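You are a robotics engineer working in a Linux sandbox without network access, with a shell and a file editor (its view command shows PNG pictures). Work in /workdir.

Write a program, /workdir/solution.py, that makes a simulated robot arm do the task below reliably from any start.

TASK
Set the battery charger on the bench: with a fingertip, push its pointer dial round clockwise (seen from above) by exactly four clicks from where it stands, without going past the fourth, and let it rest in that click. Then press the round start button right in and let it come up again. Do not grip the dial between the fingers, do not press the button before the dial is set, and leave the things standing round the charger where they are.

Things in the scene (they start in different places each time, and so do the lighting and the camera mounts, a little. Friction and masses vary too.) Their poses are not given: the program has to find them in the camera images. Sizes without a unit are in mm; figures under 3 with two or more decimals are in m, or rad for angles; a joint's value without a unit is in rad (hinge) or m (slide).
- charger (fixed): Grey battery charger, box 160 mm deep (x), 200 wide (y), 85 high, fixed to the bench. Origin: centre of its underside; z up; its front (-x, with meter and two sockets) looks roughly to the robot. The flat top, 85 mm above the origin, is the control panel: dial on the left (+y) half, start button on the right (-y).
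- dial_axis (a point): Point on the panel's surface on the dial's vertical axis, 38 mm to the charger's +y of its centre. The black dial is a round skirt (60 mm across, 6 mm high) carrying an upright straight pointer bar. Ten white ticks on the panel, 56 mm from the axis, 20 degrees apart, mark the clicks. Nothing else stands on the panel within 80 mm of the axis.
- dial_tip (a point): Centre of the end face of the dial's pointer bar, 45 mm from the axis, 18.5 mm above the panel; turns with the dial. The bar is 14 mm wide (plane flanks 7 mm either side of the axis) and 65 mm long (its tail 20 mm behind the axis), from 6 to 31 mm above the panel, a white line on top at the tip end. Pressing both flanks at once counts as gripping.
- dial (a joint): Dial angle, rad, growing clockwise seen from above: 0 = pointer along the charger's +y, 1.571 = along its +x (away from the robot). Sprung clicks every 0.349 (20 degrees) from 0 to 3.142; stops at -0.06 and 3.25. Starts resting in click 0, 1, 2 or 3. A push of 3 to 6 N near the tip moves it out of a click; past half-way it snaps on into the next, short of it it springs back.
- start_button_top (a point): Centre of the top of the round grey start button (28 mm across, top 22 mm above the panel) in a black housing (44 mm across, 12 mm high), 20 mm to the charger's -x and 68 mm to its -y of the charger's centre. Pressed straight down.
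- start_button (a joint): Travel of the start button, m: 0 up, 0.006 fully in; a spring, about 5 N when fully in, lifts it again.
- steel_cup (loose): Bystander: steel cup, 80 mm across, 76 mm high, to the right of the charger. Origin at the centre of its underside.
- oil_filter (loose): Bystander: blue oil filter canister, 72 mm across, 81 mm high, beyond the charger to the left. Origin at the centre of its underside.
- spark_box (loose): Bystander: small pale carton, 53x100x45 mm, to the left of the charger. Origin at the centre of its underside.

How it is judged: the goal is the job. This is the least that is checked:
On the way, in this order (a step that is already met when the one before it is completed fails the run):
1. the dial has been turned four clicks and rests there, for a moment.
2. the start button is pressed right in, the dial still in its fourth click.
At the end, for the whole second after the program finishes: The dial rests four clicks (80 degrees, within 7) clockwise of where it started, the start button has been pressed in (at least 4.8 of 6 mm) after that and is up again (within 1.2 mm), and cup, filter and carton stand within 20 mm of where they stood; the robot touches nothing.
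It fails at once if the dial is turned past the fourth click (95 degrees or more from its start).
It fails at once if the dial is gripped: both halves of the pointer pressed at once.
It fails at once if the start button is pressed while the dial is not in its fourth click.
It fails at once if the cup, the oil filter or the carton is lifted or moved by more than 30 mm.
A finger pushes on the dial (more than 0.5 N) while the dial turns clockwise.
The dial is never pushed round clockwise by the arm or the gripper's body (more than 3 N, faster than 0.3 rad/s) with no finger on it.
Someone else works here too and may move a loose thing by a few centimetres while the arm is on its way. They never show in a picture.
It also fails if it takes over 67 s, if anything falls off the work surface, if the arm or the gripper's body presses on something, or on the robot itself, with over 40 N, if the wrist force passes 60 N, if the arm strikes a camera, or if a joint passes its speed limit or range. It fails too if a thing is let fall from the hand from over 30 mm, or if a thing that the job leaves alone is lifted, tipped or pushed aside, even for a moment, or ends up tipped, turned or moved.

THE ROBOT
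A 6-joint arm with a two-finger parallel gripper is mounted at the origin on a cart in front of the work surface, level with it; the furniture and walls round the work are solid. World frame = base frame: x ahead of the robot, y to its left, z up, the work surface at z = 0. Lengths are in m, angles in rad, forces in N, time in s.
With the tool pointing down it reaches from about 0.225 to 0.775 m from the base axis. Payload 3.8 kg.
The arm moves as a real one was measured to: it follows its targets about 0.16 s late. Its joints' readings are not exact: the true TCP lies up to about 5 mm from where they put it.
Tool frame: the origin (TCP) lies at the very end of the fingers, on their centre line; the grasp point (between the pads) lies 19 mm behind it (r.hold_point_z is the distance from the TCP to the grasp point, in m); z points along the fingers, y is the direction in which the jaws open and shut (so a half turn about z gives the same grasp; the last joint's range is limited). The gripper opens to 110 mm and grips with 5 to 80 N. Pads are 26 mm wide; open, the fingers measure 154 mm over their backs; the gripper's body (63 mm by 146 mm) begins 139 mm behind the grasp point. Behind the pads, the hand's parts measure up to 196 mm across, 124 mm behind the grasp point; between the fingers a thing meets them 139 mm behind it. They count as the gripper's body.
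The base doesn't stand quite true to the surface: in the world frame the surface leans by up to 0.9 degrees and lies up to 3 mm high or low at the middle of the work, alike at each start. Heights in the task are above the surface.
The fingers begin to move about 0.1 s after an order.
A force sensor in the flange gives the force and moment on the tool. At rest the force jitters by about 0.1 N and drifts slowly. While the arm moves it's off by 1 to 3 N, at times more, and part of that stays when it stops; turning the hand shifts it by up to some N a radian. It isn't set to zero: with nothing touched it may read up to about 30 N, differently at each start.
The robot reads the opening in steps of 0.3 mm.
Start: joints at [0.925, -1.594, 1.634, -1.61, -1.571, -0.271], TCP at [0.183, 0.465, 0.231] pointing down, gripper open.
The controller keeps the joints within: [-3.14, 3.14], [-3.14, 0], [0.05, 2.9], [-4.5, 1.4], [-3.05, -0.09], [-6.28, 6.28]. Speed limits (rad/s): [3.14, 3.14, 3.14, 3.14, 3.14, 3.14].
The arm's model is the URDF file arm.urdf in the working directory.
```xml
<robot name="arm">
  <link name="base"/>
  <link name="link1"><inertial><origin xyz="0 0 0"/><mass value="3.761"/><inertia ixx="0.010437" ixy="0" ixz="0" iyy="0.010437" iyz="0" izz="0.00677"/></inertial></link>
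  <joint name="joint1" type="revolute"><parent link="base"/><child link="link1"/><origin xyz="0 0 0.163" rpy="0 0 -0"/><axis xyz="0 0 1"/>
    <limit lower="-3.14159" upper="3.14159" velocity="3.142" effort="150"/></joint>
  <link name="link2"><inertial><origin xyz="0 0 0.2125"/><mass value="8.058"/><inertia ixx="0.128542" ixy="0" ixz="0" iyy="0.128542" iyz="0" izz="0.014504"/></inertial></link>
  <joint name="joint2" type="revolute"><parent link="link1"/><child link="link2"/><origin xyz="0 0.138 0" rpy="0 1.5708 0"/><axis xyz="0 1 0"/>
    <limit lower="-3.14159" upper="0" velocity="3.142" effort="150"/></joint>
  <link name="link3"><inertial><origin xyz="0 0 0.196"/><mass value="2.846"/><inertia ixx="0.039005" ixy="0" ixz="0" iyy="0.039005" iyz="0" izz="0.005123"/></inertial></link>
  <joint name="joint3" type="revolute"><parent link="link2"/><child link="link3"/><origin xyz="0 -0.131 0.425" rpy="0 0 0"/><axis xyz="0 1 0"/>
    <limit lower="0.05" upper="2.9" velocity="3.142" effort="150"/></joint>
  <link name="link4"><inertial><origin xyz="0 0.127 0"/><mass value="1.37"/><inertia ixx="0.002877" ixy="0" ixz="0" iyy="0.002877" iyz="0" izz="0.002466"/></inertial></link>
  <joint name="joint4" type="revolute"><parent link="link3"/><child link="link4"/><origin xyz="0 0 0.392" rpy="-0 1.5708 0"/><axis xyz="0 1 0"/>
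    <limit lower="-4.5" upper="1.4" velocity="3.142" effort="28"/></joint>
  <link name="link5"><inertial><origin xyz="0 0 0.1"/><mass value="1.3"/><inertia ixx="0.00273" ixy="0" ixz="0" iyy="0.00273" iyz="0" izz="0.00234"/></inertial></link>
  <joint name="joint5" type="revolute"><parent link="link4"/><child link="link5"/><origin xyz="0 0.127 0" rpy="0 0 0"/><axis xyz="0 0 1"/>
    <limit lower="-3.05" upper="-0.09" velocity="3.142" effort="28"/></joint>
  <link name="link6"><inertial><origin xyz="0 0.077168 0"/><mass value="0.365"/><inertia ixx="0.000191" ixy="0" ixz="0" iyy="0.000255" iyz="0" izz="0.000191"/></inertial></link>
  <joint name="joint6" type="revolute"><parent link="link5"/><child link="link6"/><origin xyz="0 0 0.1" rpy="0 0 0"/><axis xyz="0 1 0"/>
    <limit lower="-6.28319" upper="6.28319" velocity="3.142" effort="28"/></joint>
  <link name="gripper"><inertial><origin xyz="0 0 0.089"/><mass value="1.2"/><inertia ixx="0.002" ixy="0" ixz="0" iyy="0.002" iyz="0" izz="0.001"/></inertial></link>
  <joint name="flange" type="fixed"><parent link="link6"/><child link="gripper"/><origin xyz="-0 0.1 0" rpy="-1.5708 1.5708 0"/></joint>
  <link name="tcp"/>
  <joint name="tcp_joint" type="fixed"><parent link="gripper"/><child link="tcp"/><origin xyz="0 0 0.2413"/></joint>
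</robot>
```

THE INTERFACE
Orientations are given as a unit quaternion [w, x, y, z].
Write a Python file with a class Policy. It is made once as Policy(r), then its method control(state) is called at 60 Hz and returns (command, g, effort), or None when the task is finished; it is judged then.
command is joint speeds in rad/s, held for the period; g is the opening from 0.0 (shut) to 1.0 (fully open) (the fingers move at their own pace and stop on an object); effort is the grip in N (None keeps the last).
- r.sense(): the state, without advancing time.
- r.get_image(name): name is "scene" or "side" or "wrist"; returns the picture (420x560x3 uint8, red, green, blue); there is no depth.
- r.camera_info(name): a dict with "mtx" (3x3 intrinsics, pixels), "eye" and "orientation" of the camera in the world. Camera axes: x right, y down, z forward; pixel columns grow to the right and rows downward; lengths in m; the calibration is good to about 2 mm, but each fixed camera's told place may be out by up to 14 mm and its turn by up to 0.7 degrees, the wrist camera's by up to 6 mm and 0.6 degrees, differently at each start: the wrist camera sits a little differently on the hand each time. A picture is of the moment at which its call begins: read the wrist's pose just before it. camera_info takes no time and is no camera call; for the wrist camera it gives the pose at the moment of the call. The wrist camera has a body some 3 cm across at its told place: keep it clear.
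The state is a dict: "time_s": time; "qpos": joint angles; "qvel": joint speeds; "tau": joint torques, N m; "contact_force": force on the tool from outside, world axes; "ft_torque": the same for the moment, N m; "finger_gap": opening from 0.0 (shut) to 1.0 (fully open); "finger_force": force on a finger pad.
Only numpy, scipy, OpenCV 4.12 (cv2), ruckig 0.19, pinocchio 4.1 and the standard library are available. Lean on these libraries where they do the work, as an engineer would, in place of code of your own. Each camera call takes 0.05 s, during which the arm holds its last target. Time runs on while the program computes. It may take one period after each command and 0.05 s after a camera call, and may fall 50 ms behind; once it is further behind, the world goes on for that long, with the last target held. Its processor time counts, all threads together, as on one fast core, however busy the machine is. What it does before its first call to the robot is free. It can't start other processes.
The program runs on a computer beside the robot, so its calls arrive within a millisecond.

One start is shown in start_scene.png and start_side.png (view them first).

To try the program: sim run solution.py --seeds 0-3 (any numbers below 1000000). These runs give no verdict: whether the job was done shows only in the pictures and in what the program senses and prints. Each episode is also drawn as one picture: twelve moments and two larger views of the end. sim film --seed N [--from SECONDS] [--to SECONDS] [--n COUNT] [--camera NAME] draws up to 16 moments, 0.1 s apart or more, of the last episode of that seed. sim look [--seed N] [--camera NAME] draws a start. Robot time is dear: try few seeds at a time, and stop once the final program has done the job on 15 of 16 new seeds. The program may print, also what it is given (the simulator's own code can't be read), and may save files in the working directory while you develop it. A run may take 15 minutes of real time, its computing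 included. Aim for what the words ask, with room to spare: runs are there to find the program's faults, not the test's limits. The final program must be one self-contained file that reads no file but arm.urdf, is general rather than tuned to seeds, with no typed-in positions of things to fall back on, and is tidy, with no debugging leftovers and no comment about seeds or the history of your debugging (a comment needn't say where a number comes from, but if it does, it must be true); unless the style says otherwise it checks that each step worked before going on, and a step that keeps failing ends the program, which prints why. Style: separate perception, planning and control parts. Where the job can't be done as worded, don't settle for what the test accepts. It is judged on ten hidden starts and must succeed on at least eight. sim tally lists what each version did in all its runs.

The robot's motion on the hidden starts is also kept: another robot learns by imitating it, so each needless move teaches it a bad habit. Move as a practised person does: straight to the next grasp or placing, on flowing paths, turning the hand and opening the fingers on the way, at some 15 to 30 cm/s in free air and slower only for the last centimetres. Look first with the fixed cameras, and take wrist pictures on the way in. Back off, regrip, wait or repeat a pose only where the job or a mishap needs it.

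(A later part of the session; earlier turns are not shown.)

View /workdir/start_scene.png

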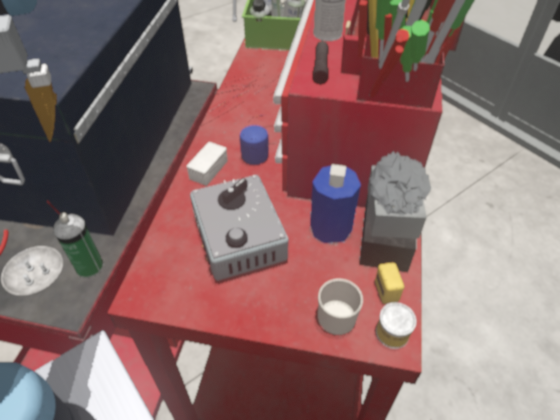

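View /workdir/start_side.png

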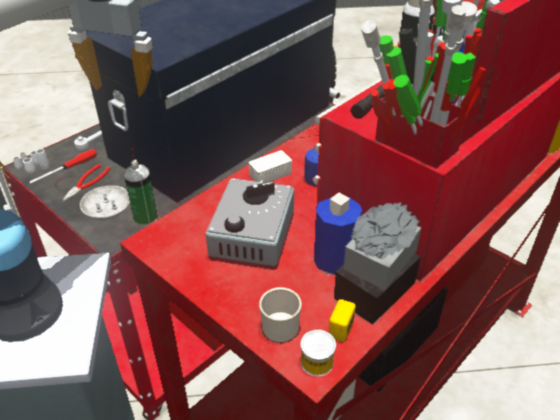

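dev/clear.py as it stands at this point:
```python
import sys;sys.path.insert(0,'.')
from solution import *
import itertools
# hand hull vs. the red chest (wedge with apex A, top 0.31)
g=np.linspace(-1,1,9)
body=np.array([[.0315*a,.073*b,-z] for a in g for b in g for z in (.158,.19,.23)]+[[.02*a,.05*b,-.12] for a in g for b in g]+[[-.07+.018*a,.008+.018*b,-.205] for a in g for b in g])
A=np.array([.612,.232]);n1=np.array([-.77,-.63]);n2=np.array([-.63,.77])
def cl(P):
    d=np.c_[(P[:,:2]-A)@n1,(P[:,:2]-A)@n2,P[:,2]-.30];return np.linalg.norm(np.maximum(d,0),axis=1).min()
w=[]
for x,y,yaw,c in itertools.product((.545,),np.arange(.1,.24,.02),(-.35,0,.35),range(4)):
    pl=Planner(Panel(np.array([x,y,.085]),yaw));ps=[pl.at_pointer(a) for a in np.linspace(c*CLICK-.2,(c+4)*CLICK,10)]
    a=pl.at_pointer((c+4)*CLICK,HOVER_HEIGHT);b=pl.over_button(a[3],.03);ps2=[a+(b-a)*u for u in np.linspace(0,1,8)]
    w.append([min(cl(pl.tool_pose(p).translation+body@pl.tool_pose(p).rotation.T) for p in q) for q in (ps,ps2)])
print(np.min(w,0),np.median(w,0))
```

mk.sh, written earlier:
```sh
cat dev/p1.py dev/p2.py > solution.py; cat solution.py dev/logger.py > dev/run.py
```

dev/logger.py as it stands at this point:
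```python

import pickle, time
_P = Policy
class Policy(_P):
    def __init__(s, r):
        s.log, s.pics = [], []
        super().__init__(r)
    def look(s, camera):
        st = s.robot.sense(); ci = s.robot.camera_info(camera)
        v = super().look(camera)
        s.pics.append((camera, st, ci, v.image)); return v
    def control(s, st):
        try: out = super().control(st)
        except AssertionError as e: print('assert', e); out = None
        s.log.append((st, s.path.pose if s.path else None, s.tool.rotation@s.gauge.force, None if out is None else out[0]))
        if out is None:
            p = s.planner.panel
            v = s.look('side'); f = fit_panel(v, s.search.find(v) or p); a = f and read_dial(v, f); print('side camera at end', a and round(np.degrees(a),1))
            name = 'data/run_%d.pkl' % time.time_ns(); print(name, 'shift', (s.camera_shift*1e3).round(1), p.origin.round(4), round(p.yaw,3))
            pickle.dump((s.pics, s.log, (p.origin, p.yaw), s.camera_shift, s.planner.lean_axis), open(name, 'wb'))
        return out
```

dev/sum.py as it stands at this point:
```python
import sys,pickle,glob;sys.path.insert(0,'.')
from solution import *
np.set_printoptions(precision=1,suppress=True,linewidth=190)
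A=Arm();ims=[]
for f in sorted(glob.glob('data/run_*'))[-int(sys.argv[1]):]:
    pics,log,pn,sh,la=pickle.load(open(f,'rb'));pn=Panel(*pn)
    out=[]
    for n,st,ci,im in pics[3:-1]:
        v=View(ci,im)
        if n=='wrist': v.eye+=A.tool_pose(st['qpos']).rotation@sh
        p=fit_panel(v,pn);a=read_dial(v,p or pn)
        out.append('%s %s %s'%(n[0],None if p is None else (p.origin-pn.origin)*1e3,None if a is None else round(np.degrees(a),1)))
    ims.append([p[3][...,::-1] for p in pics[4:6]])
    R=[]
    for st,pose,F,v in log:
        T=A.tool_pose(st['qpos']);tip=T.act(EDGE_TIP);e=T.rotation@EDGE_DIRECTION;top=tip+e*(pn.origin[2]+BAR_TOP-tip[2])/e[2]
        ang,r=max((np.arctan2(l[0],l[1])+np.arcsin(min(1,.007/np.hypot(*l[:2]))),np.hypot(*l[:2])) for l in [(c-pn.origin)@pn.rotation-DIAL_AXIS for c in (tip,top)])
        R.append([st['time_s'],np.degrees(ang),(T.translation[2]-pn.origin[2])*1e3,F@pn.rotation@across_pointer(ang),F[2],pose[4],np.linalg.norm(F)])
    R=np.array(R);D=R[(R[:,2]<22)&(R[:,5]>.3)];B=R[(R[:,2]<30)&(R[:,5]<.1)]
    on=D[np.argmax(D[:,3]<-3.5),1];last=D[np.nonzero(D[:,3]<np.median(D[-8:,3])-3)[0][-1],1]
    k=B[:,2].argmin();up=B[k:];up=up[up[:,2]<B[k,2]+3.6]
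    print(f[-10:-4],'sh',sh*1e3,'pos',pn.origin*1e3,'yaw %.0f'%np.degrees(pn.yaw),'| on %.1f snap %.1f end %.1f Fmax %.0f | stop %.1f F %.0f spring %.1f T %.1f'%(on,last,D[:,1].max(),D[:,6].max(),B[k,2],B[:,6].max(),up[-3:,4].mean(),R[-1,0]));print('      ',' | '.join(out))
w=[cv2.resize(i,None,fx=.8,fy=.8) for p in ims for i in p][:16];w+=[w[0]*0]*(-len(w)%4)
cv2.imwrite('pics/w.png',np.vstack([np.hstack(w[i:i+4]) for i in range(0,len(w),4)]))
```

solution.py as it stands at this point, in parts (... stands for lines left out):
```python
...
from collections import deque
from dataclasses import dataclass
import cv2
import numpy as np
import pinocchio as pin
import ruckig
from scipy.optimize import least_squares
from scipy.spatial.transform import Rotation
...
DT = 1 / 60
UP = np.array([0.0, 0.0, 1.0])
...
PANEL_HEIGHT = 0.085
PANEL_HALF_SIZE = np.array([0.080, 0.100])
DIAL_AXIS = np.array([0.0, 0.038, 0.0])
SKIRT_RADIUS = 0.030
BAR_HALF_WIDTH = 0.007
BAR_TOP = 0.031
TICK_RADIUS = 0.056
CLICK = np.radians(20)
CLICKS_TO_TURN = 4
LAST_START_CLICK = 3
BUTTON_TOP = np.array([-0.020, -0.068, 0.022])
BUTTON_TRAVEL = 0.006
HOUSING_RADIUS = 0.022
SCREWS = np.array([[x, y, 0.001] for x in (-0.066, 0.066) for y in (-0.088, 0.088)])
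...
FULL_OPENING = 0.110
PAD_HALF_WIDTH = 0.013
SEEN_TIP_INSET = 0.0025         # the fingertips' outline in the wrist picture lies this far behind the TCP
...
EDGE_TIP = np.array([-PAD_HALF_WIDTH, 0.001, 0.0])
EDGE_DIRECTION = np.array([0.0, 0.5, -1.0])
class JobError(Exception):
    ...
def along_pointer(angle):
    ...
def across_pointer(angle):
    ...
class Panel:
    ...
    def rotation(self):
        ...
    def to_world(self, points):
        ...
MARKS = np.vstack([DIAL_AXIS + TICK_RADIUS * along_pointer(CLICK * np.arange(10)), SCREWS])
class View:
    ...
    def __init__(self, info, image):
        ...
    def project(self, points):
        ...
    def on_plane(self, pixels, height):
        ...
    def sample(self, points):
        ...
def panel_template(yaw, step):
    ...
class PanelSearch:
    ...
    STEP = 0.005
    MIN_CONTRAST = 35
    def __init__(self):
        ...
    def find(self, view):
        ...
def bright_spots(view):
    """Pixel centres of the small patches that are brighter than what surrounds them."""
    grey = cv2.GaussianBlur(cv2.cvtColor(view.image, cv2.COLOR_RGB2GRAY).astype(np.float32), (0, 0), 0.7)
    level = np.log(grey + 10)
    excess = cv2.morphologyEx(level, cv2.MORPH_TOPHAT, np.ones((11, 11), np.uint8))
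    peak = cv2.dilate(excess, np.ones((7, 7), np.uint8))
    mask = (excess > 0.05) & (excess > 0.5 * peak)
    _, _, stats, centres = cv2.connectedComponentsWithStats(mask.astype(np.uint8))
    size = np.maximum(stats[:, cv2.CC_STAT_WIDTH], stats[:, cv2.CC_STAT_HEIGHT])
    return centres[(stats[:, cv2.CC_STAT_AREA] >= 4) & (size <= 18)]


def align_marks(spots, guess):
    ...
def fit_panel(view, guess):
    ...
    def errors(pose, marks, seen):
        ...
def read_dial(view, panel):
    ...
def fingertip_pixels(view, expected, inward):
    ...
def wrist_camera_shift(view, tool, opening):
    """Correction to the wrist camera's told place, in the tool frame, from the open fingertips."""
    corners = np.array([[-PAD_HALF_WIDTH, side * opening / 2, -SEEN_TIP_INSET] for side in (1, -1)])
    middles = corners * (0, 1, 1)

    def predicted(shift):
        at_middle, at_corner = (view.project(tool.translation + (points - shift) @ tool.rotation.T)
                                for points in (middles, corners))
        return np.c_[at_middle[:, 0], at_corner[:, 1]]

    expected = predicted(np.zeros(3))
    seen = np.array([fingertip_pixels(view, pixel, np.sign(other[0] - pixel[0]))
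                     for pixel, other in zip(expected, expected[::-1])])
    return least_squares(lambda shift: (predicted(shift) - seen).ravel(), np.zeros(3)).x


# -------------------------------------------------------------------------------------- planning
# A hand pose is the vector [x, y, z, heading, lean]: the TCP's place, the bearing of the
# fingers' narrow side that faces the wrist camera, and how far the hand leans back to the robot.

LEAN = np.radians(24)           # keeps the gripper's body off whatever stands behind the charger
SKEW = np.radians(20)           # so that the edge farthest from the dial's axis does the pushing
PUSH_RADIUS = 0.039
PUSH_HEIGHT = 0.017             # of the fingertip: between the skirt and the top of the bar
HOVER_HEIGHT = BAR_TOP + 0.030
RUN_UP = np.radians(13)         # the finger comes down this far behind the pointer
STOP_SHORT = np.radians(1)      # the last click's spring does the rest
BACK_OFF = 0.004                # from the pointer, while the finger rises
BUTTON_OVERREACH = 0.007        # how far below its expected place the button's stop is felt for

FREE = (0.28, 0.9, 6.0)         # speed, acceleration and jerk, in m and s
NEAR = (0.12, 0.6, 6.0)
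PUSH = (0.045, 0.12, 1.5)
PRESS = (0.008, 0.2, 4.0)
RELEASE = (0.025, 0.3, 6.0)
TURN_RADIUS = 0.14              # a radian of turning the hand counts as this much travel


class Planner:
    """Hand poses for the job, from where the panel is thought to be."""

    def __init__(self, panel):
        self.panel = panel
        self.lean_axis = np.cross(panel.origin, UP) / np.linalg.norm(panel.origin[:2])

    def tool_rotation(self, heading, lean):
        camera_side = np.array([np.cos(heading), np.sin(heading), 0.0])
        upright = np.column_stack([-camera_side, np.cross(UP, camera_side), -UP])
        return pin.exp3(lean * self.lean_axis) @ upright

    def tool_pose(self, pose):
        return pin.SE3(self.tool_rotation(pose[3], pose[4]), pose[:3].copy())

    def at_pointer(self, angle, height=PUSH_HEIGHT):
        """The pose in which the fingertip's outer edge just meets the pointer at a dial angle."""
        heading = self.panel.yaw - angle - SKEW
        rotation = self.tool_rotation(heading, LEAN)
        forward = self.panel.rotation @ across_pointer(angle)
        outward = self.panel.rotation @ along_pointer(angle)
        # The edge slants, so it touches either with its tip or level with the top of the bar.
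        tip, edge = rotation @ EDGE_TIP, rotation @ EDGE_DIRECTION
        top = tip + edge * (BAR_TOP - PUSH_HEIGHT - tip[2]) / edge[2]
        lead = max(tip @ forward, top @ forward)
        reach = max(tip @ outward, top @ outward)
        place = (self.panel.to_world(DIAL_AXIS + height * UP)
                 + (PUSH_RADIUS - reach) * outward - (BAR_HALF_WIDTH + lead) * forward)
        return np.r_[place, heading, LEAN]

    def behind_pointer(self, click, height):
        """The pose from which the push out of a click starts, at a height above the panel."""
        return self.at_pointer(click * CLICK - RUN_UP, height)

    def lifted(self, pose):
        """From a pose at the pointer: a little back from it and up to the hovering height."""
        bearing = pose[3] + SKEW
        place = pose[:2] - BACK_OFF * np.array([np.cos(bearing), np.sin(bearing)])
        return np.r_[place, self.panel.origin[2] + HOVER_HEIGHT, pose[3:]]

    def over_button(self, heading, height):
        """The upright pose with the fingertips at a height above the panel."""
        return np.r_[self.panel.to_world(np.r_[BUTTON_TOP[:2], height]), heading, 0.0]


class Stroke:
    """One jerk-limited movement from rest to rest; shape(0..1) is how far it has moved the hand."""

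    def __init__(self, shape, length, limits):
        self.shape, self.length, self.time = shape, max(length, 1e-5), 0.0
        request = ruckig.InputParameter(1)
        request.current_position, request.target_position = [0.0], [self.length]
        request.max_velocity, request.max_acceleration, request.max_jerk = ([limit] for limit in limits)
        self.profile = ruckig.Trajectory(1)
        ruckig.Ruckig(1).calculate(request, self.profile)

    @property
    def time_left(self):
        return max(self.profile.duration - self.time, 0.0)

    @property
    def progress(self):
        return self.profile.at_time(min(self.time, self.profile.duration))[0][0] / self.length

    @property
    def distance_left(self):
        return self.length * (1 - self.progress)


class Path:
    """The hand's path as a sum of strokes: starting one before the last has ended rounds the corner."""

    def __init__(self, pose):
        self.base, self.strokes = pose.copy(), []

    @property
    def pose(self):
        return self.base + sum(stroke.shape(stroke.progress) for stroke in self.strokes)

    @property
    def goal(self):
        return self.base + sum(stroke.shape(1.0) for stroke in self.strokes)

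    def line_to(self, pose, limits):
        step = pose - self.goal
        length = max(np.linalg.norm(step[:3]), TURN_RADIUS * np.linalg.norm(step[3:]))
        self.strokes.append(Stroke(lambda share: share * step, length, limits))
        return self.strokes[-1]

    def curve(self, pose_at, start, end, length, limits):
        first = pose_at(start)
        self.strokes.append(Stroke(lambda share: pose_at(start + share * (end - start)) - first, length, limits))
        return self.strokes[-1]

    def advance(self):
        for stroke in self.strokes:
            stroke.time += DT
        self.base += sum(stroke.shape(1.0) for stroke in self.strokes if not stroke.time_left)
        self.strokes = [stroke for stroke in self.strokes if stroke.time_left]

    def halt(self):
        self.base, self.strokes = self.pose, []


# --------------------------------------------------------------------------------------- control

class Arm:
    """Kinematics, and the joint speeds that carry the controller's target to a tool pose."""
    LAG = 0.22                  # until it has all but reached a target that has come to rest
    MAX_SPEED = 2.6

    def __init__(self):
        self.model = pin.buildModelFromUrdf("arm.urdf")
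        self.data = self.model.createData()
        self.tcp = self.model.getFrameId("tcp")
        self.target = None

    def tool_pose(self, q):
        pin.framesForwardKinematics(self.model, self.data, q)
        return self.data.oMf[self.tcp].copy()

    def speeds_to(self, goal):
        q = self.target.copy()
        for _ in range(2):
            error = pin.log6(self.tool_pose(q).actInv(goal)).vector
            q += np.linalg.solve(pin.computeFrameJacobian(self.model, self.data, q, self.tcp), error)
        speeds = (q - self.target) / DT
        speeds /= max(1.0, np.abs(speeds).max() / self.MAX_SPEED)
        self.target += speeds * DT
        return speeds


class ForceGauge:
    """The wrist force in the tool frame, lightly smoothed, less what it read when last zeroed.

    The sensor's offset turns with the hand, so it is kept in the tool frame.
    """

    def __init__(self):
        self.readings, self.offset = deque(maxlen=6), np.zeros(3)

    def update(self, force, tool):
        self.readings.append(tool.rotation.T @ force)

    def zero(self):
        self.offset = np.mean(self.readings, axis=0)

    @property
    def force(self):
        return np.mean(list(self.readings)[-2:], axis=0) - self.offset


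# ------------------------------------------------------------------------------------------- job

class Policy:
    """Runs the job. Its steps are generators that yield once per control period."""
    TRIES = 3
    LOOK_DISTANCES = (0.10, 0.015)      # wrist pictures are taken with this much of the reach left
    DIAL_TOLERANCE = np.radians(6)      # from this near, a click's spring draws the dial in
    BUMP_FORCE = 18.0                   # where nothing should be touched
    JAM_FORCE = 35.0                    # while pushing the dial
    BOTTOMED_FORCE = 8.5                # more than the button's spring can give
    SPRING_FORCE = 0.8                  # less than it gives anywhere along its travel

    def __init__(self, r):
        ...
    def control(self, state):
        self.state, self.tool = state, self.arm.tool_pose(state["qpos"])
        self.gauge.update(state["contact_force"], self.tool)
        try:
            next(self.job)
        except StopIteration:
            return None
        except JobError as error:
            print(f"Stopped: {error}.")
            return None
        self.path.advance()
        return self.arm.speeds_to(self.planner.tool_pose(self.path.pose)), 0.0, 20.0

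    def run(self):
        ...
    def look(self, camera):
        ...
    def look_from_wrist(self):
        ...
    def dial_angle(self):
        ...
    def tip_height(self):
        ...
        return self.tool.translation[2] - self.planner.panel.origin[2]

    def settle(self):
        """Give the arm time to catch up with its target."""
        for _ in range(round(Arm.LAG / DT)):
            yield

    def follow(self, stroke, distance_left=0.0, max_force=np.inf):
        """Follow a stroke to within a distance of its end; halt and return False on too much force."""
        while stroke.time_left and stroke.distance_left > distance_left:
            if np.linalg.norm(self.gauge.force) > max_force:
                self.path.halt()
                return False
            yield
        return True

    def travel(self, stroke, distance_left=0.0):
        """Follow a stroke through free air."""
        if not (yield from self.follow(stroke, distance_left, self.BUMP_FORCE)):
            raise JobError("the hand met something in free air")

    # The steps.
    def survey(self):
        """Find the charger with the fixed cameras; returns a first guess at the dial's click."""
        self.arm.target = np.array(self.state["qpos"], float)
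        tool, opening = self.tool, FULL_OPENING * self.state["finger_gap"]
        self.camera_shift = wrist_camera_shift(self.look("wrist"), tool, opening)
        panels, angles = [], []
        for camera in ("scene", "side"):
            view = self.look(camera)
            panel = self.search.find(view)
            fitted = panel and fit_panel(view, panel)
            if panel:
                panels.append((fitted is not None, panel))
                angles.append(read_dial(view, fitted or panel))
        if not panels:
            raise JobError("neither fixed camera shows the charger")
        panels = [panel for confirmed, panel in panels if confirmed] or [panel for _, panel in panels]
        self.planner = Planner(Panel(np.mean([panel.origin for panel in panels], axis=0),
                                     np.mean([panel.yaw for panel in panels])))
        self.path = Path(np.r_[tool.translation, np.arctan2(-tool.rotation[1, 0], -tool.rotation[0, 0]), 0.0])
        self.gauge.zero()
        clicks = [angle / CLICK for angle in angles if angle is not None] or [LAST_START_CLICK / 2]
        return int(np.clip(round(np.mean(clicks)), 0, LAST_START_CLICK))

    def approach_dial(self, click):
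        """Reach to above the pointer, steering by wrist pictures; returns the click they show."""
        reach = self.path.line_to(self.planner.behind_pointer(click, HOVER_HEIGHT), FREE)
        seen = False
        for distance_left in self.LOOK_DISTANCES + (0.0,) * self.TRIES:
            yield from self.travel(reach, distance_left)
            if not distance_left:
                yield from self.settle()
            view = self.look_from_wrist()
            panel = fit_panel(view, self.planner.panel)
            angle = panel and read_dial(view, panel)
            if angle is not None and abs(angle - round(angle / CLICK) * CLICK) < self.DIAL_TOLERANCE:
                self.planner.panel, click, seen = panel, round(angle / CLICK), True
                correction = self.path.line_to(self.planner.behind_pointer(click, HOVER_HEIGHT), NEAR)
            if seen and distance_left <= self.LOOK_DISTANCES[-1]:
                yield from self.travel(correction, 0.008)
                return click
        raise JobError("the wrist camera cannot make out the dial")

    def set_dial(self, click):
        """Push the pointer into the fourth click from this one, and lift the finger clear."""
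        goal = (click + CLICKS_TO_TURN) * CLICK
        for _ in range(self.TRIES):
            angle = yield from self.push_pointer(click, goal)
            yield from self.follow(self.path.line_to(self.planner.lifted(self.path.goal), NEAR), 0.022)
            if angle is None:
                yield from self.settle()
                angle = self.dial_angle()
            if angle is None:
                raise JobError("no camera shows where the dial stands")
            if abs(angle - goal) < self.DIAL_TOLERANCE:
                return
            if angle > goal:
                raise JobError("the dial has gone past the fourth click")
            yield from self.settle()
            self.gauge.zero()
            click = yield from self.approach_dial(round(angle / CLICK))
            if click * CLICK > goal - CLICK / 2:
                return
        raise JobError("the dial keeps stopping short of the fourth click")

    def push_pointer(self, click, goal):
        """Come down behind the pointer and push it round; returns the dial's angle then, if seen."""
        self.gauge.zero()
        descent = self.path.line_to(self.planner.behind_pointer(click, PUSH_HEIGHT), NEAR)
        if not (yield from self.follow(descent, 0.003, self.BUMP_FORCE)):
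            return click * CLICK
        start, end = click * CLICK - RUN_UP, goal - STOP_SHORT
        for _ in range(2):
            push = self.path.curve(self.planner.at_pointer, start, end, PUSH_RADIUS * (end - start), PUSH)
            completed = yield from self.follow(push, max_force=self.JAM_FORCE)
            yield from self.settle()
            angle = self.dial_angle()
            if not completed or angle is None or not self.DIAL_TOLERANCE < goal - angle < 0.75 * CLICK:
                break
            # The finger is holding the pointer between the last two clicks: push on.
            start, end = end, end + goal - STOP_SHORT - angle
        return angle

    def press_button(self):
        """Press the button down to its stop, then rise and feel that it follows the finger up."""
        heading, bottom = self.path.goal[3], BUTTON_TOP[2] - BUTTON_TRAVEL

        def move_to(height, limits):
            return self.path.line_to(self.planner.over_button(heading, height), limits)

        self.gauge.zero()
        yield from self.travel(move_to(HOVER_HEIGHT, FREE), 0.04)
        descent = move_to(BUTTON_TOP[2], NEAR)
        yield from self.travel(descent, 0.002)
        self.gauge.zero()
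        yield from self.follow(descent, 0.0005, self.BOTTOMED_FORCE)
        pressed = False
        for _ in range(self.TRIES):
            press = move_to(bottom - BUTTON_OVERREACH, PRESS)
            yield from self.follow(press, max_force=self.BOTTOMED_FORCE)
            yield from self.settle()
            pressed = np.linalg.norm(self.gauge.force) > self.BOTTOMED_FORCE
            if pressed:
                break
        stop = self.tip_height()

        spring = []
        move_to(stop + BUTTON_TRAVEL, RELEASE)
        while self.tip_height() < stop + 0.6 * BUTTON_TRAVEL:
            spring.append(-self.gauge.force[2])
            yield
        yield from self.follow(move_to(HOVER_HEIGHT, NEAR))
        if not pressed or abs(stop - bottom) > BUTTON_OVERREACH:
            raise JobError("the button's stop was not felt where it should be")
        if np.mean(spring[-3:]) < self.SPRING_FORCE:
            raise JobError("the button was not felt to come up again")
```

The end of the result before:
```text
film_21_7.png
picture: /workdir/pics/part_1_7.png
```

```bash
cd /workdir; python3 - <<'E'
s=open('dev/p2.py').read()
a=s.index('class ForceGauge');b=s.index('# ------------------------------------------------------------------------------------------- job')
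s=s[:a]+'''class ForceGauge:
    """The wrist force. Its offset wanders as the hand turns, so only changes are trusted."""
    MEMORY = 18     # periods

    def __init__(self):
        self.readings, self.offset = deque(maxlen=self.MEMORY), np.zeros(3)

    def update(self, force):
        self.readings.append(np.array(force))

    def recent(self, count):
        return np.mean(list(self.readings)[-count:], axis=0)

    def zero(self):
        self.offset = self.recent(6)
        self.readings.extend([self.offset] * self.MEMORY)

    def jolt(self):
        """How much the force has changed in the last few tenths of a second."""
        return np.linalg.norm(self.recent(2) - self.readings[0])

    def support(self):
        """The upward force on the hand since the gauge was zeroed."""
        return (self.recent(2) - self.offset)[2]


'''+s[b:]
s=s.replace('self.gauge.update(state["contact_force"], self.tool)','self.gauge.update(state["contact_force"])')
a=s.index('    def follow(');b=s.index('    def travel')
s=s[:a]+'''    def bumped(self):
        return self.gauge.jolt() > self.BUMP_FORCE

    def jammed(self):
        return self.gauge.jolt() > self.JAM_FORCE

    def bottomed(self):
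        return self.gauge.support() > self.BOTTOMED_FORCE

    def follow(self, stroke, distance_left=0.0, unless=None):
        """Follow a stroke to within a distance of its end; halt and return False if unless() holds."""
        while stroke.time_left and stroke.distance_left > distance_left:
            if unless and unless():
                self.path.halt()
                return False
            yield
        return True

'''+s[b:]
for x,y in [("distance_left, self.BUMP_FORCE)","distance_left, unless=self.bumped)"),("0.003, self.BUMP_FORCE)","0.003, unless=self.bumped)"),("max_force=self.JAM_FORCE","unless=self.jammed"),("0.0005, self.BOTTOMED_FORCE)","0.0005, unless=self.bottomed)"),("max_force=self.BOTTOMED_FORCE","unless=self.bottomed"),("np.linalg.norm(self.gauge.force) > self.BOTTOMED_FORCE","self.bottomed()"),("-self.gauge.force[2]","self.gauge.support()"),("BUMP_FORCE = 18.0","BUMP_FORCE = 12.0"),("JAM_FORCE = 35.0","JAM_FORCE = 32.0"),
 ("STOP_SHORT = np.radians(1)      # the last click's spring does the rest\n",""),("RUN_UP, goal - STOP_SHORT","RUN_UP, goal"),("end + goal - STOP_SHORT - angle","end + goal - angle"),
 ("        self.gauge.zero()\n        clicks =","        clicks ="),("        self.gauge.zero()\n        descent = self.path","        descent = self.path"),
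 ("            yield from self.settle()\n            self.gauge.zero()\n","            yield from self.settle()\n            self.gauge.zero()\n")]:
    assert x in s,x; s=s.replace(x,y)
open('dev/p2.py','w').write(s)
s=open('dev/logger.py').read()
s=s.replace("s.tool.rotation@s.gauge.force","s.gauge.recent(2)-s.gauge.readings[0]")
open('dev/logger.py','w').write(s)
E
sh dev/mk.sh; python3 - <<'E'
import pickle,glob,numpy as np,sys
sys.path.insert(0,'.')
from solution import *
A=Arm()
for f in sorted(glob.glob('data/run_*'))[-10:]:
    pics,log,pn,*_=pickle.load(open(f,'rb'));g=ForceGauge();J=[]
    for st,*_ in log:
        g.update(st['contact_force']);J.append((st['time_s'],g.jolt(),A.tool_pose(st['qpos']).translation[2]-pn[0][2]))
    J=np.array(J);print(J[J[:,0]<2.5,1].max().round(1),J[J[:,0]<5,1].max().round(1),J[(J[:,0]>4.9)&(J[:,0]<6.1),1].max(initial=0).round(1))
P=np.array([A.tool_pose(l[0]['qpos']).translation for l in log]);t=np.array([l[0]['time_s'] for l in log])
print((np.linalg.norm(np.diff(P,axis=0),axis=1)/np.diff(t)*100).round().astype(int)[::3])
E
# fault injection: finger misplaced so that the nudge / retry branches run
cat solution.py dev/logger.py > dev/fault1.py; sed -i 's/(BAR_HALF_WIDTH + lead) \* forward/(BAR_HALF_WIDTH + lead + 0.006) * forward/' dev/fault1.py
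cat solution.py dev/logger.py > dev/fault2.py; sed -i 's/start, end = click \* CLICK - RUN_UP, goal$/start, end = click * CLICK - RUN_UP, goal - (0 if hasattr(self,"x") else 2*CLICK); self.x=1/' dev/fault2.py
sim run dev/fault1.py --seeds 10; sim run dev/fault2.py --seeds 11; python3 dev/sum.py 2
```

```text
7.7 7.7 0.0
4.1 15.4 3.0
3.9 13.5 9.7
3.8 14.5 2.4
7.7 14.9 4.5
5.3 22.1 3.9
4.0 17.8 3.0
3.8 15.6 2.3
5.4 15.9 3.6
3.5 15.1 3.3
[ 0  0  0  1  2  5  8 12 16 20 23 25 26 27 27 28 28 28 28 28 28 28 28 28
 28 28 28 28 23 20 22 25 28 29 29 19 15 13 11  9  9  9 10 11 11 11  9  7
  4  3  2  2  2  3  4  4  4  4  5  5  7  5  5  5  6  5  7  5  5  4  4  3
  7  5  5  4  4  4  3  4  3  2  1  1  0  0  0  0  0  0  2  3  6  8 10 11
 11 10 10 10 12 15 19 22 25 26 27 27 26 23 20 17 14 12 11 11 10  9  7  5
  3  2  1  1  1  1  1  1  1  1  1  1  1  1  1  1  1  1  1  0  0  0  0  0
  0  0  1  1  2  2  2  1  1  1  2  4  7  9 10 11 10  9  7]
seed 10: ran (10.3 s)
  peaks (forces smoothed over 0.04 s; joint_speed as a share of its limit): {'wrist_N': 18.55, 'joint_speed': 0.36}
  printed:
    Done: dial turned from click 1 to 5, start button pressed.
    side camera at end None
    data/run_1799216095382934772.pkl shift [-4.3 -4.5 -3. ] [0.4805 0.2178 0.0829] 0.255
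seed 10 drawn, picture: /workdir/pics/film_22_10.png
1 run
seed 11: ran (12.32 s)
  peaks (forces smoothed over 0.04 s; joint_speed as a share of its limit): {'wrist_N': 19.38, 'joint_speed': 0.37}
  printed:
    Done: dial turned from click 2 to 6, start button pressed.
    side camera at end 122.2
    data/run_1799216138863682274.pkl shift [-5.4  2.1 -2. ] [0.5198 0.1701 0.0838] -0.197
seed 11 drawn, picture: /workdir/pics/film_23_11.png
1 run
934772 sh [-4.3 -4.5 -3. ] pos [480.5 217.8  82.9] yaw 15 | on 22.2 snap 104.6 end 104.6 Fmax 12 | stop 15.1 F 15 spring -14.0 T 8.9
       w [ 0.6  0.8 -0.6] 20.2 | w [-0.  0.  0.] 20.0 | w [-0.9 -1.6  0.5] 86.0 | w [-1.1 -1.6  0.5] 100.8
682274 sh [-5.4  2.1 -2. ] pos [519.8 170.1  83.8] yaw -11 | on 42.8 snap 114.6 end 120.0 Fmax 15 | stop 14.1 F 17 spring -14.8 T 11.0
       w [ 0.1 -2.5 -1.4] 37.0 | w [ 1.4 -1.3 -3.9] 38.8 | w [-0.1  0.1 -0.2] 81.7 | w [-0.3  0.1  1.3] 81.8 | w [ 0.  0. -0.] 81.3 | w [-0.1  0.3 -0.7] 118.5
```

```bash
cd /workdir; cat > dev/ov.py <<'E'
import sys,pickle,glob;sys.path.insert(0,'.')
from solution import *
A=Arm();ims=[]
pics,log,pn,sh,la=pickle.load(open(sorted(glob.glob('data/run_*'))[int(sys.argv[1])],'rb'));pn=Panel(*pn)
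for n,st,ci,im in [pics[i] for i in map(int,sys.argv[2:])]:
    v=View(ci,im);v.eye+=A.tool_pose(st['qpos']).rotation@sh
    p=fit_panel(v,pn) or pn
    big=cv2.resize(im[...,::-1],None,fx=3,fy=3,interpolation=cv2.INTER_CUBIC)
    sp=bright_spots(v);U=v.project(p.to_world(MARKS));print(np.linalg.norm(U[:,None]-sp[None],axis=-1).min(1).round(1))
    for u in sp: cv2.circle(big,tuple(((u+.5)*3-.5).round().astype(int).tolist()),7,(0,255,0),1)
    for u in U: cv2.circle(big,tuple(((u+.5)*3-.5).round().astype(int).tolist()),2,(0,0,255),-1)
    ims.append(big[:800,700:])
cv2.imwrite('pics/w.png',np.hstack(ims))
E
python3 dev/ov.py -1 3 4
```

View /workdir/pics/w.png

```text
[ 0.3  0.1  0.   1.8  0.2  0.1  0.2  0.1  0.   0.3 16.4  0.4 50.4  0.8]
[ 0.1  0.5  2.1  0.3  0.1  0.1  0.4  0.3  0.4  0.7  1.4  0.1 34.2  0.3]
```

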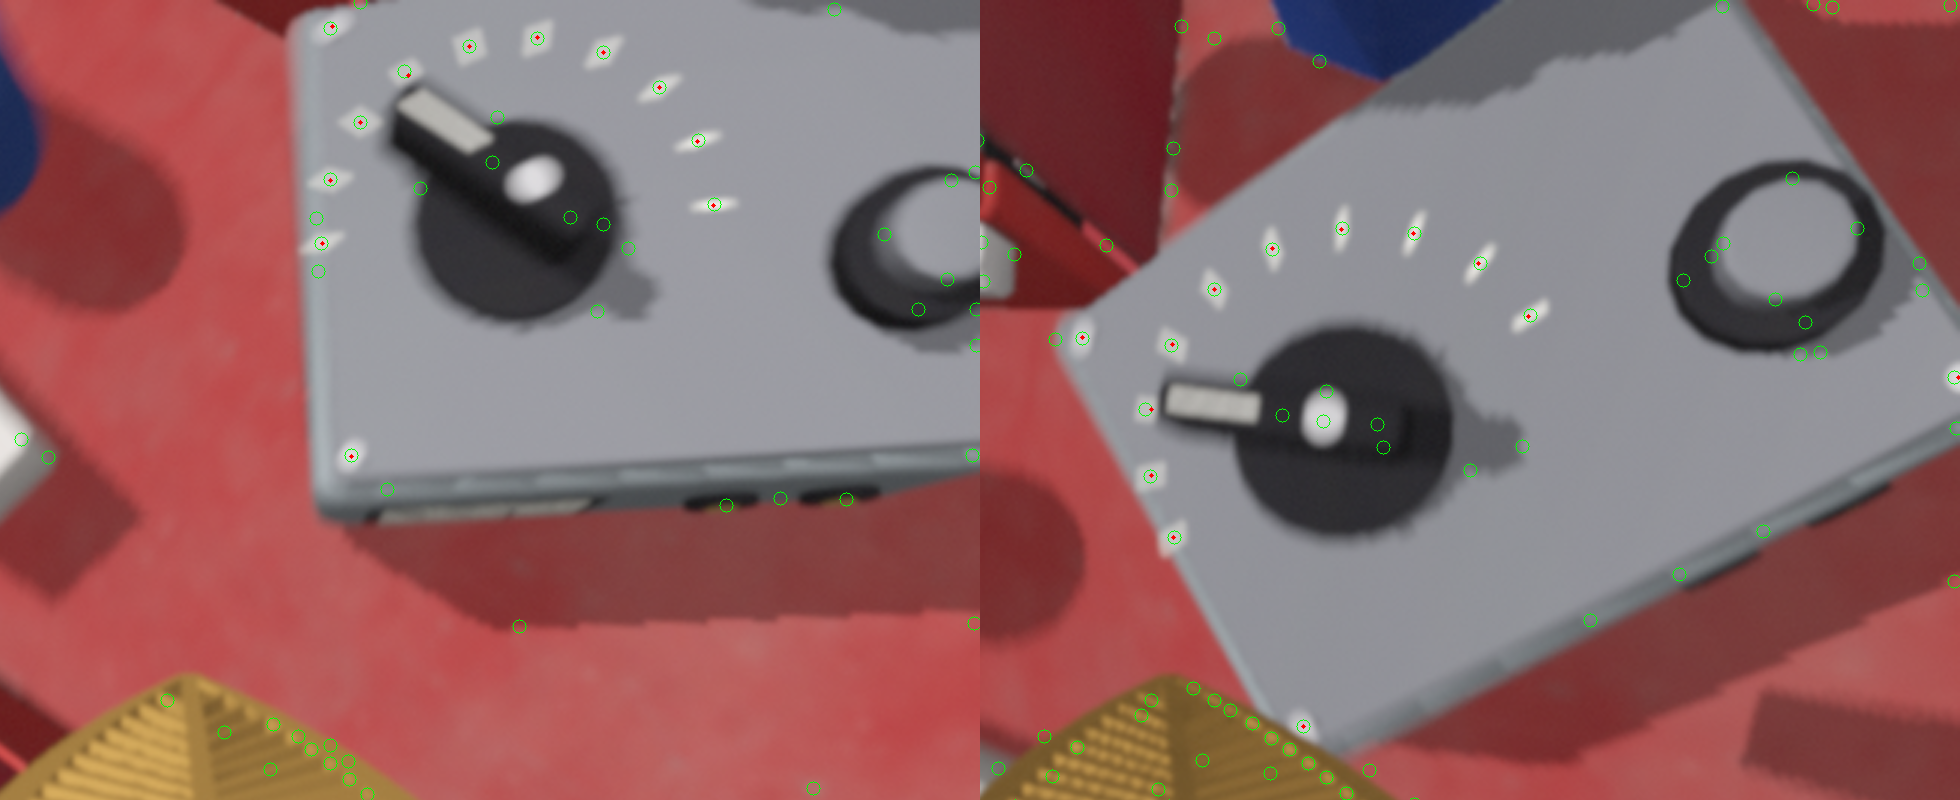

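```bash
cd /workdir; python3 - <<'E'
s=open('dev/p2.py').read()
for x,y in [("(0.10, 0.015)","(0.10, 0.003)"),("BUMP_FORCE = 12.0","BUMP_FORCE = 18.0")]:
    assert x in s,x; s=s.replace(x,y)
open('dev/p2.py','w').write(s)
s=open('dev/p1.py').read()
x="    return centres[(stats[:, cv2.CC_STAT_AREA] >= 4) & (size <= 18)]"
assert x in s
s=s.replace(x,"    whole = np.all((centres > 7) & (centres < np.array(grey.shape[::-1]) - 8), axis=1)\n    return centres[(stats[:, cv2.CC_STAT_AREA] >= 4) & (size <= 18) & whole]")
s=s.replace("SCREWS =","# The four corner screws, as measured in wrist pictures.\nSCREWS =")
open('dev/p1.py','w').write(s)
E
sh dev/mk.sh; sed -n '/- planning/,$p' solution.py; python3 dev/clear.py
```

```text
# -------------------------------------------------------------------------------------- planning
# A hand pose is the vector [x, y, z, heading, lean]: the TCP's place, the bearing of the
# fingers' narrow side that faces the wrist camera, and how far the hand leans back to the robot.

LEAN = np.radians(24)           # keeps the gripper's body off whatever stands behind the charger
SKEW = np.radians(20)           # so that the edge farthest from the dial's axis does the pushing
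PUSH_RADIUS = 0.039
PUSH_HEIGHT = 0.017             # of the fingertip: between the skirt and the top of the bar
HOVER_HEIGHT = BAR_TOP + 0.030
RUN_UP = np.radians(13)         # the finger comes down this far behind the pointer
BACK_OFF = 0.004                # from the pointer, while the finger rises
BUTTON_OVERREACH = 0.007        # how far below its expected place the button's stop is felt for

FREE = (0.28, 0.9, 6.0)         # speed, acceleration and jerk, in m and s
NEAR = (0.12, 0.6, 6.0)
PUSH = (0.045, 0.12, 1.5)
PRESS = (0.008, 0.2, 4.0)
RELEASE = (0.025, 0.3, 6.0)
TURN_RADIUS = 0.14              # a radian of turning the hand counts as this much travel


class Planner:
    """Hand poses for the job, from where the panel is thought to be."""

    def __init__(self, panel):
        self.panel = panel
        self.lean_axis = np.cross(panel.origin, UP) / np.linalg.norm(panel.origin[:2])

    def tool_rotation(self, heading, lean):
        camera_side = np.array([np.cos(heading), np.sin(heading), 0.0])
        upright = np.column_stack([-camera_side, np.cross(UP, camera_side), -UP])
        return pin.exp3(lean * self.lean_axis) @ upright

    def tool_pose(self, pose):
        return pin.SE3(self.tool_rotation(pose[3], pose[4]), pose[:3].copy())

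    def at_pointer(self, angle, height=PUSH_HEIGHT):
        """The pose in which the fingertip's outer edge just meets the pointer at a dial angle."""
        heading = self.panel.yaw - angle - SKEW
        rotation = self.tool_rotation(heading, LEAN)
        forward = self.panel.rotation @ across_pointer(angle)
        outward = self.panel.rotation @ along_pointer(angle)
        # The edge slants, so it touches either with its tip or level with the top of the bar.
        tip, edge = rotation @ EDGE_TIP, rotation @ EDGE_DIRECTION
        top = tip + edge * (BAR_TOP - PUSH_HEIGHT - tip[2]) / edge[2]
        lead = max(tip @ forward, top @ forward)
        reach = max(tip @ outward, top @ outward)
        place = (self.panel.to_world(DIAL_AXIS + height * UP)
                 + (PUSH_RADIUS - reach) * outward - (BAR_HALF_WIDTH + lead) * forward)
        return np.r_[place, heading, LEAN]

    def behind_pointer(self, click, height):
        """The pose from which the push out of a click starts, at a height above the panel."""
        return self.at_pointer(click * CLICK - RUN_UP, height)

    def lifted(self, pose):
        """From a pose at the pointer: a little back from it and up to the hovering height."""
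        bearing = pose[3] + SKEW
        place = pose[:2] - BACK_OFF * np.array([np.cos(bearing), np.sin(bearing)])
        return np.r_[place, self.panel.origin[2] + HOVER_HEIGHT, pose[3:]]

    def over_button(self, heading, height):
        """The upright pose with the fingertips at a height above the panel."""
        return np.r_[self.panel.to_world(np.r_[BUTTON_TOP[:2], height]), heading, 0.0]


class Stroke:
    """One jerk-limited movement from rest to rest; shape(0..1) is how far it has moved the hand."""

    def __init__(self, shape, length, limits):
        self.shape, self.length, self.time = shape, max(length, 1e-5), 0.0
        request = ruckig.InputParameter(1)
        request.current_position, request.target_position = [0.0], [self.length]
        request.max_velocity, request.max_acceleration, request.max_jerk = ([limit] for limit in limits)
        self.profile = ruckig.Trajectory(1)
        ruckig.Ruckig(1).calculate(request, self.profile)

    @property
    def time_left(self):
        return max(self.profile.duration - self.time, 0.0)

    @property
    def progress(self):
        return self.profile.at_time(min(self.time, self.profile.duration))[0][0] / self.length

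    @property
    def distance_left(self):
        return self.length * (1 - self.progress)


class Path:
    """The hand's path as a sum of strokes: starting one before the last has ended rounds the corner."""

    def __init__(self, pose):
        self.base, self.strokes = pose.copy(), []

    @property
    def pose(self):
        return self.base + sum(stroke.shape(stroke.progress) for stroke in self.strokes)

    @property
    def goal(self):
        return self.base + sum(stroke.shape(1.0) for stroke in self.strokes)

    def line_to(self, pose, limits):
        step = pose - self.goal
        length = max(np.linalg.norm(step[:3]), TURN_RADIUS * np.linalg.norm(step[3:]))
        self.strokes.append(Stroke(lambda share: share * step, length, limits))
        return self.strokes[-1]

    def curve(self, pose_at, start, end, length, limits):
        first = pose_at(start)
        self.strokes.append(Stroke(lambda share: pose_at(start + share * (end - start)) - first, length, limits))
        return self.strokes[-1]

    def advance(self):
        for stroke in self.strokes:
            stroke.time += DT
        self.base += sum(stroke.shape(1.0) for stroke in self.strokes if not stroke.time_left)
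        self.strokes = [stroke for stroke in self.strokes if stroke.time_left]

    def halt(self):
        self.base, self.strokes = self.pose, []


# --------------------------------------------------------------------------------------- control

class Arm:
    """Kinematics, and the joint speeds that carry the controller's target to a tool pose."""
    LAG = 0.22                  # until it has all but reached a target that has come to rest
    MAX_SPEED = 2.6

    def __init__(self):
        self.model = pin.buildModelFromUrdf("arm.urdf")
        self.data = self.model.createData()
        self.tcp = self.model.getFrameId("tcp")
        self.target = None

    def tool_pose(self, q):
        pin.framesForwardKinematics(self.model, self.data, q)
        return self.data.oMf[self.tcp].copy()

    def speeds_to(self, goal):
        q = self.target.copy()
        for _ in range(2):
            error = pin.log6(self.tool_pose(q).actInv(goal)).vector
            q += np.linalg.solve(pin.computeFrameJacobian(self.model, self.data, q, self.tcp), error)
        speeds = (q - self.target) / DT
        speeds /= max(1.0, np.abs(speeds).max() / self.MAX_SPEED)
        self.target += speeds * DT
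        return speeds


class ForceGauge:
    """The wrist force. Its offset wanders as the hand turns, so only changes are trusted."""
    MEMORY = 18     # periods

    def __init__(self):
        self.readings, self.offset = deque(maxlen=self.MEMORY), np.zeros(3)

    def update(self, force):
        self.readings.append(np.array(force))

    def recent(self, count):
        return np.mean(list(self.readings)[-count:], axis=0)

    def zero(self):
        self.offset = self.recent(6)
        self.readings.extend([self.offset] * self.MEMORY)

    def jolt(self):
        """How much the force has changed in the last few tenths of a second."""
        return np.linalg.norm(self.recent(2) - self.readings[0])

    def support(self):
        """The upward force on the hand since the gauge was zeroed."""
        return (self.recent(2) - self.offset)[2]


# ------------------------------------------------------------------------------------------- job

class Policy:
    """Runs the job. Its steps are generators that yield once per control period."""
    TRIES = 3
    LOOK_DISTANCES = (0.10, 0.003)      # wrist pictures are taken with this much of the reach left
    DIAL_TOLERANCE = np.radians(6)      # from this near, a click's spring draws the dial in
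    BUMP_FORCE = 18.0                   # where nothing should be touched
    JAM_FORCE = 32.0                    # while pushing the dial
    BOTTOMED_FORCE = 8.5                # more than the button's spring can give
    SPRING_FORCE = 0.8                  # less than it gives anywhere along its travel

    def __init__(self, r):
        self.robot = r
        self.search, self.arm, self.gauge = PanelSearch(), Arm(), ForceGauge()
        self.state = self.tool = self.planner = self.path = self.camera_shift = None
        self.job = self.run()

    def control(self, state):
        self.state, self.tool = state, self.arm.tool_pose(state["qpos"])
        self.gauge.update(state["contact_force"])
        try:
            next(self.job)
        except StopIteration:
            return None
        except JobError as error:
            print(f"Stopped: {error}.")
            return None
        self.path.advance()
        return self.arm.speeds_to(self.planner.tool_pose(self.path.pose)), 0.0, 20.0

    def run(self):
        click = self.survey()
        click = yield from self.approach_dial(click)
        if not 0 <= click <= LAST_START_CLICK:
            raise JobError(f"the dial reads click {click}, in which it cannot start")
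        yield from self.set_dial(click)
        yield from self.press_button()
        print(f"Done: dial turned from click {click} to {click + CLICKS_TO_TURN}, start button pressed.")

    # Sensing and waiting.

    def look(self, camera):
        return View(self.robot.camera_info(camera), self.robot.get_image(camera))

    def look_from_wrist(self):
        tool = self.arm.tool_pose(self.robot.sense()["qpos"])
        view = self.look("wrist")
        view.eye += tool.rotation @ self.camera_shift
        return view

    def dial_angle(self):
        """The dial's angle from the first camera that shows it, or None."""
        for camera in ("wrist", "side", "scene"):
            view = self.look_from_wrist() if camera == "wrist" else self.look(camera)
            angle = read_dial(view, fit_panel(view, self.planner.panel) or self.planner.panel)
            if angle is not None:
                return angle
        return None

    def tip_height(self):
        """Height of the fingertips above the panel."""
        return self.tool.translation[2] - self.planner.panel.origin[2]

    def settle(self):
        """Give the arm time to catch up with its target."""
        for _ in range(round(Arm.LAG / DT)):
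            yield

    def bumped(self):
        return self.gauge.jolt() > self.BUMP_FORCE

    def jammed(self):
        return self.gauge.jolt() > self.JAM_FORCE

    def bottomed(self):
        return self.gauge.support() > self.BOTTOMED_FORCE

    def follow(self, stroke, distance_left=0.0, unless=None):
        """Follow a stroke to within a distance of its end; halt and return False if unless() holds."""
        while stroke.time_left and stroke.distance_left > distance_left:
            if unless and unless():
                self.path.halt()
                return False
            yield
        return True

    def travel(self, stroke, distance_left=0.0):
        """Follow a stroke through free air."""
        if not (yield from self.follow(stroke, distance_left, unless=self.bumped)):
            raise JobError("the hand met something in free air")

    # The steps.

    def survey(self):
        """Find the charger with the fixed cameras; returns a first guess at the dial's click."""
        self.arm.target = np.array(self.state["qpos"], float)
        tool, opening = self.tool, FULL_OPENING * self.state["finger_gap"]
        self.camera_shift = wrist_camera_shift(self.look("wrist"), tool, opening)
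        panels, angles = [], []
        for camera in ("scene", "side"):
            view = self.look(camera)
            panel = self.search.find(view)
            fitted = panel and fit_panel(view, panel)
            if panel:
                panels.append((fitted is not None, panel))
                angles.append(read_dial(view, fitted or panel))
        if not panels:
            raise JobError("neither fixed camera shows the charger")
        panels = [panel for confirmed, panel in panels if confirmed] or [panel for _, panel in panels]
        self.planner = Planner(Panel(np.mean([panel.origin for panel in panels], axis=0),
                                     np.mean([panel.yaw for panel in panels])))
        self.path = Path(np.r_[tool.translation, np.arctan2(-tool.rotation[1, 0], -tool.rotation[0, 0]), 0.0])
        clicks = [angle / CLICK for angle in angles if angle is not None] or [LAST_START_CLICK / 2]
        return int(np.clip(round(np.mean(clicks)), 0, LAST_START_CLICK))

    def approach_dial(self, click):
        """Reach to above the pointer, steering by wrist pictures; returns the click they show."""
        reach = self.path.line_to(self.planner.behind_pointer(click, HOVER_HEIGHT), FREE)
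        seen = False
        for distance_left in self.LOOK_DISTANCES + (0.0,) * self.TRIES:
            yield from self.travel(reach, distance_left)
            if not distance_left:
                yield from self.settle()
            view = self.look_from_wrist()
            panel = fit_panel(view, self.planner.panel)
            angle = panel and read_dial(view, panel)
            if angle is not None and abs(angle - round(angle / CLICK) * CLICK) < self.DIAL_TOLERANCE:
                self.planner.panel, click, seen = panel, round(angle / CLICK), True
                correction = self.path.line_to(self.planner.behind_pointer(click, HOVER_HEIGHT), NEAR)
            if seen and distance_left <= self.LOOK_DISTANCES[-1]:
                yield from self.travel(correction, 0.008)
                return click
        raise JobError("the wrist camera cannot make out the dial")

    def set_dial(self, click):
        """Push the pointer into the fourth click from this one, and lift the finger clear."""
        goal = (click + CLICKS_TO_TURN) * CLICK
        for _ in range(self.TRIES):
            angle = yield from self.push_pointer(click, goal)
            yield from self.follow(self.path.line_to(self.planner.lifted(self.path.goal), NEAR), 0.022)
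            if angle is None:
                yield from self.settle()
                angle = self.dial_angle()
            if angle is None:
                raise JobError("no camera shows where the dial stands")
            if abs(angle - goal) < self.DIAL_TOLERANCE:
                return
            if angle > goal:
                raise JobError("the dial has gone past the fourth click")
            yield from self.settle()
            self.gauge.zero()
            click = yield from self.approach_dial(round(angle / CLICK))
            if click * CLICK > goal - CLICK / 2:
                return
        raise JobError("the dial keeps stopping short of the fourth click")

    def push_pointer(self, click, goal):
        """Come down behind the pointer and push it round; returns the dial's angle then, if seen."""
        descent = self.path.line_to(self.planner.behind_pointer(click, PUSH_HEIGHT), NEAR)
        if not (yield from self.follow(descent, 0.003, unless=self.bumped)):
            return click * CLICK
        start, end = click * CLICK - RUN_UP, goal
        for _ in range(2):
            push = self.path.curve(self.planner.at_pointer, start, end, PUSH_RADIUS * (end - start), PUSH)
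            completed = yield from self.follow(push, unless=self.jammed)
            yield from self.settle()
            angle = self.dial_angle()
            if not completed or angle is None or not self.DIAL_TOLERANCE < goal - angle < 0.75 * CLICK:
                break
            # The finger is holding the pointer between the last two clicks: push on.
            start, end = end, end + goal - angle
        return angle

    def press_button(self):
        """Press the button down to its stop, then rise and feel that it follows the finger up."""
        heading, bottom = self.path.goal[3], BUTTON_TOP[2] - BUTTON_TRAVEL

        def move_to(height, limits):
            return self.path.line_to(self.planner.over_button(heading, height), limits)

        self.gauge.zero()
        yield from self.travel(move_to(HOVER_HEIGHT, FREE), 0.04)
        descent = move_to(BUTTON_TOP[2], NEAR)
        yield from self.travel(descent, 0.002)
        self.gauge.zero()
        yield from self.follow(descent, 0.0005, unless=self.bottomed)
        pressed = False
        for _ in range(self.TRIES):
            press = move_to(bottom - BUTTON_OVERREACH, PRESS)
            yield from self.follow(press, unless=self.bottomed)
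            yield from self.settle()
            pressed = self.bottomed()
            if pressed:
                break
        stop = self.tip_height()

        spring = []
        move_to(stop + BUTTON_TRAVEL, RELEASE)
        while self.tip_height() < stop + 0.6 * BUTTON_TRAVEL:
            spring.append(self.gauge.support())
            yield
        yield from self.follow(move_to(HOVER_HEIGHT, NEAR))
        if not pressed or abs(stop - bottom) > BUTTON_OVERREACH:
            raise JobError("the button's stop was not felt where it should be")
        if np.mean(spring[-3:]) < self.SPRING_FORCE:
            raise JobError("the button was not felt to come up again")
[0.         0.00732301] [0.0291265  0.04841165]
```

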